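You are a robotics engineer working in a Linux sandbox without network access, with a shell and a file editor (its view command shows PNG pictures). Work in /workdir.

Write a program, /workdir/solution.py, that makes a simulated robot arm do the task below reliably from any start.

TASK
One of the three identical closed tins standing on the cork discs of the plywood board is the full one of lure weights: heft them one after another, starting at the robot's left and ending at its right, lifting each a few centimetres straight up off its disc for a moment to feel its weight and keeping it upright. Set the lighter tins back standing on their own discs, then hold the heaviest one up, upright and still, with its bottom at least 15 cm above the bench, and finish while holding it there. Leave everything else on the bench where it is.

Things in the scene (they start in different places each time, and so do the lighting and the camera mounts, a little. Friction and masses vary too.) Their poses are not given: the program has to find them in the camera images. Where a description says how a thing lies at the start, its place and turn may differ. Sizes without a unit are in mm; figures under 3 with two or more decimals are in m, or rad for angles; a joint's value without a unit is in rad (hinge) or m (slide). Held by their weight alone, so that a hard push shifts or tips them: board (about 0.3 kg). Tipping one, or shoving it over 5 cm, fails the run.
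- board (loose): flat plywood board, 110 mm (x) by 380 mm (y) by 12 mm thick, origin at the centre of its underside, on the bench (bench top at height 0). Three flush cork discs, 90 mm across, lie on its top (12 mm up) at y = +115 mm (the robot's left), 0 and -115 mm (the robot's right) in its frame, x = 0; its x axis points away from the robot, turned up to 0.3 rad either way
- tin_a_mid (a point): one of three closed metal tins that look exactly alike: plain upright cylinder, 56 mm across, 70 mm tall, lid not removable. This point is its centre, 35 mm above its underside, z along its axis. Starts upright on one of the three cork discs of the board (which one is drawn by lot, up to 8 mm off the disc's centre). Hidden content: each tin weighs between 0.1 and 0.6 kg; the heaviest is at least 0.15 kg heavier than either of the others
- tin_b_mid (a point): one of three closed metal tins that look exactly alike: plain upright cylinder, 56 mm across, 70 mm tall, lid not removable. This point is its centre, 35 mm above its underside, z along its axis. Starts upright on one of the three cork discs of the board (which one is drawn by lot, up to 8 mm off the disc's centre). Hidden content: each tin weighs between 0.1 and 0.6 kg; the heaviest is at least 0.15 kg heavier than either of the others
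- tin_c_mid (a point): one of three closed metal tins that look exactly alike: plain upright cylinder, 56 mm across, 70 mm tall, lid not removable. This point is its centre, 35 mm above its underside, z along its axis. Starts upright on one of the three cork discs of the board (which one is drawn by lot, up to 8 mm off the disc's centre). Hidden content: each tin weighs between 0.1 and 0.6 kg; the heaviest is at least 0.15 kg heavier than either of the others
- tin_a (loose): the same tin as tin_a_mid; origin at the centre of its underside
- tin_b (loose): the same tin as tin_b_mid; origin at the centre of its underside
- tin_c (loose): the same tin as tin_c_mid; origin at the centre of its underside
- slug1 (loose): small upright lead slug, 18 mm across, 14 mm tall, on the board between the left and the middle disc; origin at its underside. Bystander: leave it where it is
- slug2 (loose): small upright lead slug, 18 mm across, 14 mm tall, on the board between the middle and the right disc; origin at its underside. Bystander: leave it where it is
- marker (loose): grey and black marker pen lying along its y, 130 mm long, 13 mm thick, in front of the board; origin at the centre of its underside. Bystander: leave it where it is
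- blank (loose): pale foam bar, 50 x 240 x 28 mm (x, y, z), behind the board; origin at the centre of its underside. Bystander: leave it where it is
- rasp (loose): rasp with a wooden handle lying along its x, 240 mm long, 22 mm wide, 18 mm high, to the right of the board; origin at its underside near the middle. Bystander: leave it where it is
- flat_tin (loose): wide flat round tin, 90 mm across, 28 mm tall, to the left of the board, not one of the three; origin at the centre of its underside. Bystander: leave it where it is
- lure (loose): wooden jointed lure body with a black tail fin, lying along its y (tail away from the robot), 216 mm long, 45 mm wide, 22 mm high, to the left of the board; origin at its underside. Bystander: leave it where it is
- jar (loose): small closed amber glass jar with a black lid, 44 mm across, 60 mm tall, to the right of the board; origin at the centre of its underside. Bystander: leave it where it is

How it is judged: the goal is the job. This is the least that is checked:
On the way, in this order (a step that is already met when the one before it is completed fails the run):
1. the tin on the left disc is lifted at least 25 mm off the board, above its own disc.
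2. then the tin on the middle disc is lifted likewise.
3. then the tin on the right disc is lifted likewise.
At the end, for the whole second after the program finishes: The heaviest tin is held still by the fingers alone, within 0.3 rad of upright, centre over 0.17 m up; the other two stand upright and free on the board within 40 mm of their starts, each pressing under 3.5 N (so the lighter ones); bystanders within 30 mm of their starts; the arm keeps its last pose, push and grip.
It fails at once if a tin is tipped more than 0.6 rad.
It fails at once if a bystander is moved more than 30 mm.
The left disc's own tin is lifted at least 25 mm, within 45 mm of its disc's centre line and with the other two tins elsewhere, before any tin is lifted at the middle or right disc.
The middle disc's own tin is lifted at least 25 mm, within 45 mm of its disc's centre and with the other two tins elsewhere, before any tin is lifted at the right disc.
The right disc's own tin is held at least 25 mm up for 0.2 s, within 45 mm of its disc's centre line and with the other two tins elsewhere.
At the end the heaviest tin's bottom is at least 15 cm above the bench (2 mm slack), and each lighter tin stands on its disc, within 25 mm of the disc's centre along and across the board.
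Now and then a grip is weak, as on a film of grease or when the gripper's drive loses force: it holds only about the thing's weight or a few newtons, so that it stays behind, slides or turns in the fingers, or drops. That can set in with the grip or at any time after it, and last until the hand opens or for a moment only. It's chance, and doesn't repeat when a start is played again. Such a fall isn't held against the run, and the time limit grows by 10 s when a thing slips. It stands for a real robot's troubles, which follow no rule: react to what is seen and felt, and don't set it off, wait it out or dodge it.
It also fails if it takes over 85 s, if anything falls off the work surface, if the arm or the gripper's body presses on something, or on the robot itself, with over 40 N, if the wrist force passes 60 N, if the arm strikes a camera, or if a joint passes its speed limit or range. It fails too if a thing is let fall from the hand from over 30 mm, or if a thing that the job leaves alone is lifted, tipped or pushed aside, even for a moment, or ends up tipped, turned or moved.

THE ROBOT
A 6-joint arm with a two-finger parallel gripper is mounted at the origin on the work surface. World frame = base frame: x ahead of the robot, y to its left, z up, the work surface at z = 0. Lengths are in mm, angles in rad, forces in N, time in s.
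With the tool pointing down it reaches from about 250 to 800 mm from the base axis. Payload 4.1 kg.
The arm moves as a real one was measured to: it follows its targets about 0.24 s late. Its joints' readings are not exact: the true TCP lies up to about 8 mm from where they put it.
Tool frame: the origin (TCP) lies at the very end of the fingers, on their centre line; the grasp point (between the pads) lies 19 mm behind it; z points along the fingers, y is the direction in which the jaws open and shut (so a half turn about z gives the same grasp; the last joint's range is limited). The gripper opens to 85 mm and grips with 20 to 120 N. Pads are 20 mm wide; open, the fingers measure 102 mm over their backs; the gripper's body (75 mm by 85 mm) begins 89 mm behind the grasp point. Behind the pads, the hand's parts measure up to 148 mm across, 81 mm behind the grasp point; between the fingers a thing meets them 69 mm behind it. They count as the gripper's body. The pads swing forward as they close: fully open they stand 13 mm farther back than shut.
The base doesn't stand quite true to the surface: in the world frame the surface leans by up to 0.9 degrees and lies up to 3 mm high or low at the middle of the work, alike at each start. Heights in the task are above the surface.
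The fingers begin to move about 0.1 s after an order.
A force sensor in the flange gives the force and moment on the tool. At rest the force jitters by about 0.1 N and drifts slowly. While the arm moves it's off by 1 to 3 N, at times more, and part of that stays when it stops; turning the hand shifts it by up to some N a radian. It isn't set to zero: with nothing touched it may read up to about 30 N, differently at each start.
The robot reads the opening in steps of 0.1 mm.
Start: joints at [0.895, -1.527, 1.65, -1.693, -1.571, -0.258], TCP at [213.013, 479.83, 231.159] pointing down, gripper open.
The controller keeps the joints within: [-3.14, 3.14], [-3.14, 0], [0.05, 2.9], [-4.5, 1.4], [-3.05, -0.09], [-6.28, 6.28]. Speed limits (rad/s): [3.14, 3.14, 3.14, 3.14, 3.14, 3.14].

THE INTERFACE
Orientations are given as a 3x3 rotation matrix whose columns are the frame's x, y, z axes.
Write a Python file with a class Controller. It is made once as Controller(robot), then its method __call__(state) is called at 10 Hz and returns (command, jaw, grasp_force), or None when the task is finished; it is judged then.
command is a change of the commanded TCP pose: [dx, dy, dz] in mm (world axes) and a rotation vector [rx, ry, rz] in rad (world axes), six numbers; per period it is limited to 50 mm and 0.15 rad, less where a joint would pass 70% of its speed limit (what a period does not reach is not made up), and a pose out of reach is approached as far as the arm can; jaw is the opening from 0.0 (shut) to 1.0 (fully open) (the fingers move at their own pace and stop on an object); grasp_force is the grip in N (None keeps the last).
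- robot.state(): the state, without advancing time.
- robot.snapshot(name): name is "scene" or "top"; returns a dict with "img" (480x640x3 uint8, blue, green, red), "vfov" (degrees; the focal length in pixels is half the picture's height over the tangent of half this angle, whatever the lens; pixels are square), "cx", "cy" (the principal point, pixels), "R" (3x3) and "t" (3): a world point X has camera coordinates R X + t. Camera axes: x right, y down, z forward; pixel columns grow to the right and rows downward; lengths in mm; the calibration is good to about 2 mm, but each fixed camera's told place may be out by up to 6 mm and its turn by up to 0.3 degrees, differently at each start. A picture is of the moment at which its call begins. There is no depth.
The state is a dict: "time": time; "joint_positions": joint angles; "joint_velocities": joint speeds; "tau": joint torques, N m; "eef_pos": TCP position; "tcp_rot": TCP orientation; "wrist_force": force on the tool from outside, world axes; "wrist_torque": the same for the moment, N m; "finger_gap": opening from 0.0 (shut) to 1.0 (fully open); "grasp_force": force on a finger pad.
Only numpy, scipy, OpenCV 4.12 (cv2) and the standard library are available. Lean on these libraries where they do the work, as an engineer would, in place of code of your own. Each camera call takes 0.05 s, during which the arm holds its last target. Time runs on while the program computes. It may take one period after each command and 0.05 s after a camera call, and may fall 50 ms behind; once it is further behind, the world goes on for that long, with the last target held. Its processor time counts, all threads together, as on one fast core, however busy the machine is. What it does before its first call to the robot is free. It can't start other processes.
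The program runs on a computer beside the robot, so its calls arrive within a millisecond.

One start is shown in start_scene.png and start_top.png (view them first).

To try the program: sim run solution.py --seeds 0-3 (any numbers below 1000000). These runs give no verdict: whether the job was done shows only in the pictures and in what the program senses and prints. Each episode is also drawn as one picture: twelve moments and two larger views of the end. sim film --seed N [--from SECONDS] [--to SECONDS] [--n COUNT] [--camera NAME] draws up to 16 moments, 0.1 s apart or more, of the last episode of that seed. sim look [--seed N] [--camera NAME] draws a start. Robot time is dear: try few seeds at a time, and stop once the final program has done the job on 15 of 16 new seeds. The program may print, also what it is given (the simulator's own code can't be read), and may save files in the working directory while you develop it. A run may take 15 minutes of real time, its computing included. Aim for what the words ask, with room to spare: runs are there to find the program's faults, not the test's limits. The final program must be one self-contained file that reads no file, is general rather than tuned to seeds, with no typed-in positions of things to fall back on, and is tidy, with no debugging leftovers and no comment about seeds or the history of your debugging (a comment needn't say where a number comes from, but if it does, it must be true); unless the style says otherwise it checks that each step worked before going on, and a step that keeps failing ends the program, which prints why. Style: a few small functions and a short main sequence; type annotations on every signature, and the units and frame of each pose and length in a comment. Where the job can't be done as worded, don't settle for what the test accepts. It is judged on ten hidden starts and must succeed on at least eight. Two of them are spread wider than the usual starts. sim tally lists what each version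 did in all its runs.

View /workdir/start_scene.png

View /workdir/start_top.png

```bash
cd /workdir; ls -la; sim --help; sim run --help; sim look --help; sim film --help; nproc
```

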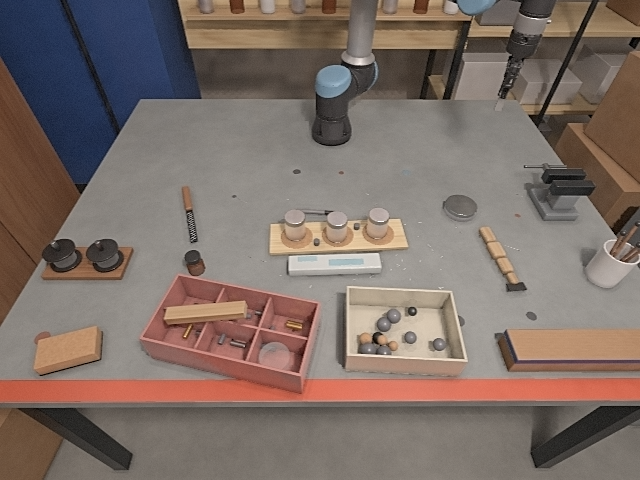

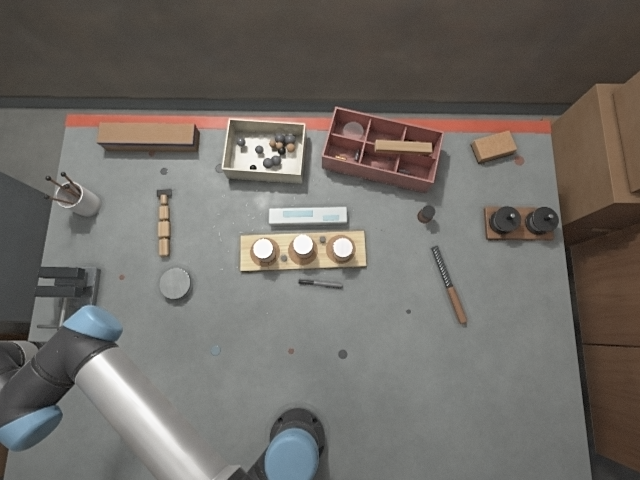

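```text
total 800
drwxr-xr-x  3 agent agent   4096 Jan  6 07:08 .
drwxr-xr-x 23 root  root    4096 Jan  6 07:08 ..
drwxr-xr-x  2 agent agent   4096 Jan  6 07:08 pics
-rw-r--r--  1 agent agent 423733 Jan  1  1970 start_scene.png
-rw-r--r--  1 agent agent 378970 Jan  1  1970 start_top.png
usage: sim [-h] {run,look,film,tally} ...

positional arguments:
  {run,look,film,tally}

options:
  -h, --help            show this help message and exit
usage: sim run [-h] [--seeds SEEDS] [--film] program

positional arguments:
  program

options:
  -h, --help     show this help message and exit
  --seeds SEEDS
  --film
usage: sim look [-h] [--seed SEED] [--camera CAMERA]

options:
  -h, --help       show this help message and exit
  --seed SEED
  --camera CAMERA
usage: sim film [-h] [--seed SEED] [--from START] [--to STOP] [--n N]
                [--camera CAMERA]

options:
  -h, --help       show this help message and exit
  --seed SEED
  --from START
  --to STOP
  --n N
  --camera CAMERA
4
```

```bash
cd /workdir; mkdir -p data; cat > probe.py <<'E'
import numpy as np, pickle, os, time
class Controller:
    def __init__(s, robot):
        d={n:robot.snapshot(n) for n in("scene","top")}
        d['state']=robot.state()
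        k=len(os.listdir('data'))
        pickle.dump(d,open(f'data/s{k}_{os.getpid()}.pkl','wb'))
        for n in("scene","top"):
            print({a:b for a,b in d[n].items() if a!='img'}, -np.array(d[n]['R']).T@d[n]['t'])
        print(d['state'])
    def __call__(s,st): return None
E
sim run probe.py --seeds 0-7; ls data pics; sim tally
```

```text
seed 0: ran (1.4 s)
  peaks (forces smoothed over 0.04 s; joint_speed as a share of its limit): {'wrist_N': 0.03, 'joint_speed': 0.0}
  printed:
    {'vfov': 63.602088026388486, 'cx': 315.1696021038885, 'cy': 232.49470169540734, 'R': array([[ 0.01199908,  0.99979713,  0.0161781 ],
           [ 0.74382083,  0.00188828, -0.6683764 ],
           [-0.66827135,  0.02005351, -0.74364727]]), 't': array([  45.12488826, -368.97929553, 1445.81706718])} [1240.11114942  -73.41270137  827.83082825]
    {'vfov': 62.539961830034635, 'cx': 322.311318406247, 'cy': 241.20990290139844, 'R': array([[-0.02387165, -0.99963724, -0.01247106],
           [-0.97528774,  0.02602732, -0.21940008],
           [ 0.21964508,  0.00692543, -0.97555527]]), 't': array([ -54.6220222 ,  556.83587801, 1076.6516578 ])} [ 305.29004703  -76.55143371 1171.82183705]
    {'time': 0.1, 'joint_positions': array([ 0.894924, -1.527108,  1.649604, -1.693212, -1.570776, -0.258084]), 'joint_velocities': array([ 0.00014281, -0.00055688,  0.0006704 ,  0.00061497,  0.00028274,
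            0.0005405 ]), 'tau': array([ -0.27228494, -25.11649735, -22.91014935,  -2.53395734,
             0.03332781,   0.0359031 ]), 'eef_pos': array([212.99659244, 479.84099153, 231.16200672]), 'tcp_rot': array([[ 4.05740001e-01,  9.13988538e-01, -6.61088681e-05],
           [ 9.13988537e-01, -4.05740005e-01, -4.99518779e-05],
           [-7.24784563e-05, -4.01552726e-05, -9.99999997e-01]]), 'wrist_force': array([  7.796477  ,  14.52260479, -24.53033729]), 'wrist_torque': array([ 0.3516506 , -0.461121  , -0.16445483]), 'grasp_force': 0.0, 'finger_gap': 0.9997072599531617}
seed 1: ran (1.4 s)
  peaks (forces smoothed over 0.04 s; joint_speed as a share of its limit): {'wrist_N': 0.03, 'joint_speed': 0.0}
  printed:
    {'vfov': 63.602088026388486, 'cx': 315.1696021038885, 'cy': 232.49470169540734, 'R': array([[ 0.05464362,  0.99835759,  0.01721033],
           [ 0.72804967, -0.02804109, -0.68495063],
           [-0.68334307,  0.04995816, -0.72838619]]), 't': array([  12.79410179, -366.68261664, 1428.62203387])} [1242.50300439  -94.42659948  789.2088744 ]
    {'vfov': 62.539961830034635, 'cx': 322.311318406247, 'cy': 241.20990290139844, 'R': array([[-0.03829834, -0.99906544, -0.02003728],
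           [-0.97311785,  0.04184583, -0.22647421],
           [ 0.22710103,  0.01082505, -0.97381104]]), 't': array([ -31.1992313 ,  553.25570541, 1097.23376234])} [ 288.00520316  -66.19912798 1193.171352  ]
    {'time': 0.1, 'joint_positions': array([ 0.894876, -1.527108,  1.649592, -1.693152, -1.570824, -0.258084]), 'joint_velocities': array([ 0.00050516, -0.00027233,  0.00145151,  0.00156295,  0.00046689,
            0.00032007]), 'tau': array([ -0.35606684, -25.05191447, -22.91167981,  -2.43675338,
            -0.04625073,   0.06672663]), 'eef_pos': array([213.02227209, 479.81039707, 231.16187708]), 'tcp_rot': array([[ 4.05783869e-01,  9.13969063e-01, -5.86944998e-05],
           [ 9.13969056e-01, -4.05783873e-01, -1.17424564e-04],
           [-1.31139700e-04, -5.99596281e-06, -9.99999991e-01]]), 'wrist_force': array([  2.42476246, -14.30275489,  -6.24945565]), 'wrist_torque': array([-0.1549724 ,  0.06360668, -0.18247281]), 'grasp_force': 0.0, 'finger_gap': 0.9997072599531617}
seed 2: ran (1.4 s)
  peaks (forces smoothed over 0.04 s; joint_speed as a share of its limit): {'wrist_N': 0.03, 'joint_speed': 0.0}
  printed:
    {'vfov': 63.602088026388486, 'cx': 315.1696021038885, 'cy': 232.49470169540734, 'R': array([[ 5.45046421e-03,  9.99977380e-01, -3.94113162e-03],
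           [ 7.38582950e-01, -6.68260414e-03, -6.74129490e-01],
           [-6.74140578e-01,  7.63466041e-04, -7.38602666e-01]]), 't': array([  63.4481094 , -382.14384876, 1449.80326967])} [1259.27032368  -67.10726581  813.46417946]
    {'vfov': 62.539961830034635, 'cx': 322.311318406247, 'cy': 241.20990290139844, 'R': array([[-0.09388203, -0.99556117, -0.00664289],
           [-0.97037426,  0.09299481, -0.22299275],
           [ 0.22262067, -0.01448892, -0.97479747]]), 't': array([ -13.00192545,  562.46729886, 1100.94388002])} [ 299.49027306  -49.29926022 1198.53706601]
    {'time': 0.1, 'joint_positions': array([ 0.894864, -1.527144,  1.649604, -1.693188, -1.570752, -0.258048]), 'joint_velocities': array([-0.00011452,  0.00058148, -0.00025463,  0.00067366,  0.00020562,
           -0.00053319]), 'tau': array([ -0.40185733, -24.9486086 , -23.00980514,  -2.35722529,
            -0.04273813,  -0.06271634]), 'eef_pos': array([213.013438  , 479.8251522 , 231.17788092]), 'tcp_rot': array([[ 4.05827743e-01,  9.13949581e-01, -7.73273421e-05],
           [ 9.13949583e-01, -4.05827746e-01, -2.55714252e-05],
           [-5.47525743e-05, -6.02956983e-05, -9.99999997e-01]]), 'wrist_force': array([ -0.49449907,  -5.34328057, -21.46013077]), 'wrist_torque': array([ 0.20222218,  0.2845311 , -0.07309738]), 'grasp_force': 0.0, 'finger_gap': 0.9997072599531617}
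seed 3: ran (1.4 s)
  peaks (forces smoothed over 0.04 s; joint_speed as a share of its limit): {'wrist_N': 0.03, 'joint_speed': 0.0}
  printed:
    {'vfov': 63.602088026388486, 'cx': 315.1696021038885, 'cy': 232.49470169540734, 'R': array([[ 0.01784623,  0.99983014,  0.00460469],
           [ 0.73965549, -0.01010324, -0.67290986],
           [-0.67274904,  0.01541479, -0.73971016]]), 't': array([  56.33590875, -383.55208971, 1450.48982101])} [1258.50665841  -82.56044963  814.58665829]
    {'vfov': 62.539961830034635, 'cx': 322.311318406247, 'cy': 241.20990290139844, 'R': array([[ 0.08870807, -0.99605243, -0.00323188],
           [-0.9771909 , -0.08639882, -0.19399273],
           [ 0.1929477 ,  0.02036688, -0.98099764]]), 't': array([ -89.69267633,  532.31181276, 1117.39533064])} [ 312.52786795  -66.10535548 1199.13693166]
    {'time': 0.1, 'joint_positions': array([ 0.894888, -1.527096,  1.64958 , -1.693176, -1.570788, -0.258084]), 'joint_velocities': array([-0.00016004, -0.00040048, -0.00053555,  0.00066468,  0.00102759,
            0.00038636]), 'tau': array([-3.29791490e-01, -2.51406765e+01, -2.29388265e+01, -2.51787599e+00,
           -1.03634845e-01,  8.86766457e-03]), 'eef_pos': array([213.01566949, 479.82965364, 231.16405334]), 'tcp_rot': array([[ 4.05772903e-01,  9.13973931e-01, -7.17635468e-05],
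           [ 9.13973928e-01, -4.05772908e-01, -7.61801087e-05],
           [-9.87463365e-05, -3.46781868e-05, -9.99999995e-01]]), 'wrist_force': array([6.84787263, 0.13964577, 0.90358958]), 'wrist_torque': array([ 0.00605812, -0.09168788, -0.03950902]), 'grasp_force': 0.0, 'finger_gap': 0.9997072599531617}
seed 4: ran (1.4 s)
  peaks (forces smoothed over 0.04 s; joint_speed as a share of its limit): {'wrist_N': 0.03, 'joint_speed': 0.0}
  printed:
    {'vfov': 63.602088026388486, 'cx': 315.1696021038885, 'cy': 232.49470169540734, 'R': array([[ 0.02380618,  0.9997097 ,  0.00371123],
           [ 0.72154327, -0.01461246, -0.69221513],
           [-0.69195995,  0.01915681, -0.72168167]]), 't': array([  24.53342196, -343.33469941, 1458.07418022])} [1256.07573563  -57.4753163   814.5128937 ]
    {'vfov': 62.539961830034635, 'cx': 322.311318406247, 'cy': 241.20990290139844, 'R': array([[ 0.080634  , -0.9967189 , -0.00704175],
           [-0.97046645, -0.07689478, -0.22865272],
           [ 0.22736102,  0.02527096, -0.97348259]]), 't': array([ -93.96227285,  548.02029574, 1100.96275621])} [ 289.09585252  -79.33646423 1196.41274538]
    {'time': 0.1, 'joint_positions': array([ 0.894924, -1.527072,  1.64958 , -1.693152, -1.570764, -0.258072]), 'joint_velocities': array([ 1.92599676e-04, -7.01615589e-06,  8.79349939e-04, -2.31291094e-04,
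           -8.19353822e-05, -3.33755720e-04]), 'tau': array([-4.53186890e-01, -2.50393443e+01, -2.29167843e+01, -2.42790581e+00,
            1.20195085e-01, -7.04911969e-03]), 'eef_pos': array([212.98900962, 479.83745318, 231.14947216]), 'tcp_rot': array([[ 4.05750965e-01,  9.13983665e-01, -1.20512430e-04],
           [ 9.13983662e-01, -4.05750977e-01, -9.86165710e-05],
           [-1.39031971e-04, -7.01326235e-05, -9.99999988e-01]]), 'wrist_force': array([-17.82766088,  -1.68336854,  -5.28137516]), 'wrist_torque': array([ 0.00936517,  0.54804257, -0.20440473]), 'grasp_force': 0.0, 'finger_gap': 0.9997072599531617}
seed 5: ran (1.4 s)
  peaks (forces smoothed over 0.04 s; joint_speed as a share of its limit): {'wrist_N': 0.03, 'joint_speed': 0.0}
  printed:
    {'vfov': 63.602088026388486, 'cx': 315.1696021038885, 'cy': 232.49470169540734, 'R': array([[ 0.008169  ,  0.99967479,  0.02415742],
           [ 0.73994876,  0.01020661, -0.6725858 ],
           [-0.67261363,  0.02336961, -0.73962474]]), 't': array([  55.60867092, -374.16423477, 1441.96656804])} [1246.29446552  -85.46982833  813.51324258]
    {'vfov': 62.539961830034635, 'cx': 322.311318406247, 'cy': 241.20990290139844, 'R': array([[-0.09876707, -0.99503214, -0.01249408],
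           [-0.97139326,  0.09913032, -0.21579692],
           [ 0.21596341, -0.00917696, -0.97635833]]), 't': array([  -9.77827409,  550.28174082, 1091.42951388])} [ 297.8653628   -54.26329569 1184.25323013]
    {'time': 0.1, 'joint_positions': array([ 0.894912, -1.527072,  1.649592, -1.69314 , -1.570812, -0.258048]), 'joint_velocities': array([ 1.34902517e-04, -3.27363311e-04, -1.05121977e-03, -1.76324250e-04,
           -6.09893811e-04, -3.77804438e-05]), 'tau': array([ -0.33027109, -25.08999542, -23.0854151 ,  -2.41201887,
             0.02591187,  -0.06565625]), 'eef_pos': array([213.00132903, 479.81940726, 231.14240452]), 'tcp_rot': array([[ 4.05783864e-01,  9.13969062e-01, -9.80803192e-05],
           [ 9.13969050e-01, -4.05783875e-01, -1.47367020e-04],
           [-1.74488309e-04, -2.98432173e-05, -9.99999984e-01]]), 'wrist_force': array([  3.32130688, -17.14260332,  -3.53333518]), 'wrist_torque': array([-1.0177606 , -0.33214046,  0.73114287]), 'grasp_force': 0.0, 'finger_gap': 0.9997072599531617}
seed 6: ran (1.4 s)
  peaks (forces smoothed over 0.04 s; joint_speed as a share of its limit): {'wrist_N': 0.03, 'joint_speed': 0.0}
  printed:
    {'vfov': 63.602088026388486, 'cx': 315.1696021038885, 'cy': 232.49470169540734, 'R': array([[ 0.03655645,  0.99925868,  0.01207141],
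           [ 0.74068543, -0.01898394, -0.67158373],
           [-0.67085671,  0.03349184, -0.74083033]]), 't': array([  23.78063133, -370.31106913, 1443.34959511])} [1241.69543751  -79.13339728  820.2951944 ]
    {'vfov': 62.539961830034635, 'cx': 322.311318406247, 'cy': 241.20990290139844, 'R': array([[ 0.02393572, -0.99970449, -0.00424321],
           [-0.97867436, -0.02256559, -0.20417465],
           [ 0.20401856,  0.00903979, -0.97892528]]), 't': array([ -83.00701946,  558.48387496, 1095.52023964])} [ 325.0542214   -80.28324545 1186.10849123]
    {'time': 0.1, 'joint_positions': array([ 0.894912, -1.527108,  1.649604, -1.693188, -1.570824, -0.258084]), 'joint_velocities': array([-2.10752549e-06,  1.49137967e-04, -4.86462518e-04, -9.93483022e-04,
           -4.65715694e-04, -1.01173110e-03]), 'tau': array([-3.25236289e-01, -2.50617788e+01, -2.29485500e+01, -2.50697115e+00,
           -3.45835865e-02, -2.32424212e-03]), 'eef_pos': array([213.00927163, 479.82339413, 231.15960746]), 'tcp_rot': array([[ 4.05750967e-01,  9.13983671e-01, -4.36761732e-05],
           [ 9.13983666e-01, -4.05750970e-01, -9.87029800e-05],
           [-1.07934562e-04,  1.29520697e-07, -9.99999994e-01]]), 'wrist_force': array([-7.65870919, 19.48978669,  2.32426474]), 'wrist_torque': array([0.50760924, 0.18215862, 0.07422035]), 'grasp_force': 0.0, 'finger_gap': 0.9997072599531617}
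seed 7: ran (1.4 s)
  peaks (forces smoothed over 0.04 s; joint_speed as a share of its limit): {'wrist_N': 0.03, 'joint_speed': 0.0}
  printed:
    {'vfov': 63.602088026388486, 'cx': 315.1696021038885, 'cy': 232.49470169540734, 'R': array([[ 0.04255816,  0.99906302, -0.00786625],
           [ 0.73387531, -0.03660234, -0.67829735],
           [-0.67794972,  0.02309424, -0.73474542]]), 't': array([  43.79257585, -373.90811515, 1418.12014219])} [1233.95236166  -90.18785938  788.68087661]
    {'vfov': 62.539961830034635, 'cx': 322.311318406247, 'cy': 241.20990290139844, 'R': array([[ 0.10101422, -0.99487801, -0.00372494],
           [-0.9674513 , -0.09735492, -0.23358085],
           [ 0.23202181,  0.02719869, -0.97233025]]), 't': array([ -99.44076761,  542.97738191, 1080.56509592])} [ 284.6344385   -75.45986526 1177.12483416]
    {'time': 0.1, 'joint_positions': array([ 0.8949  , -1.527096,  1.64958 , -1.693224, -1.5708  , -0.258096]), 'joint_velocities': array([-0.00066303, -0.00044723, -0.00053151, -0.00057679, -0.0008336 ,
           -0.00065462]), 'tau': array([-3.79873502e-01, -2.50959529e+01, -2.28605886e+01, -2.47599482e+00,
            9.92838995e-03,  1.60988775e-02]), 'eef_pos': array([213.02206473, 479.84144732, 231.16885214]), 'tcp_rot': array([[ 4.05750970e-01,  9.13983670e-01, -3.23722263e-05],
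           [ 9.13983669e-01, -4.05750971e-01, -4.62410988e-05],
           [-5.53986715e-05, -1.08253155e-05, -9.99999998e-01]]), 'wrist_force': array([  4.3560257 , -13.93079152,   1.36185326]), 'wrist_torque': array([-0.29714105, -0.09496139,  0.00288536]), 'grasp_force': 0.0, 'finger_gap': 0.9997072599531617}
8 run
data:
s0_859.pkl
s1_861.pkl
s2_860.pkl
s3_863.pkl
s4_1198.pkl
s5_1195.pkl
s6_1201.pkl
s7_1204.pkl

pics:
version 1, probe.py: 8 runs, on seeds 0-7; peak wrist force 0 N, highest fall 0 mm, largest shift of a thing to be left alone 0 mm
The program as it stands hasn't run.
```

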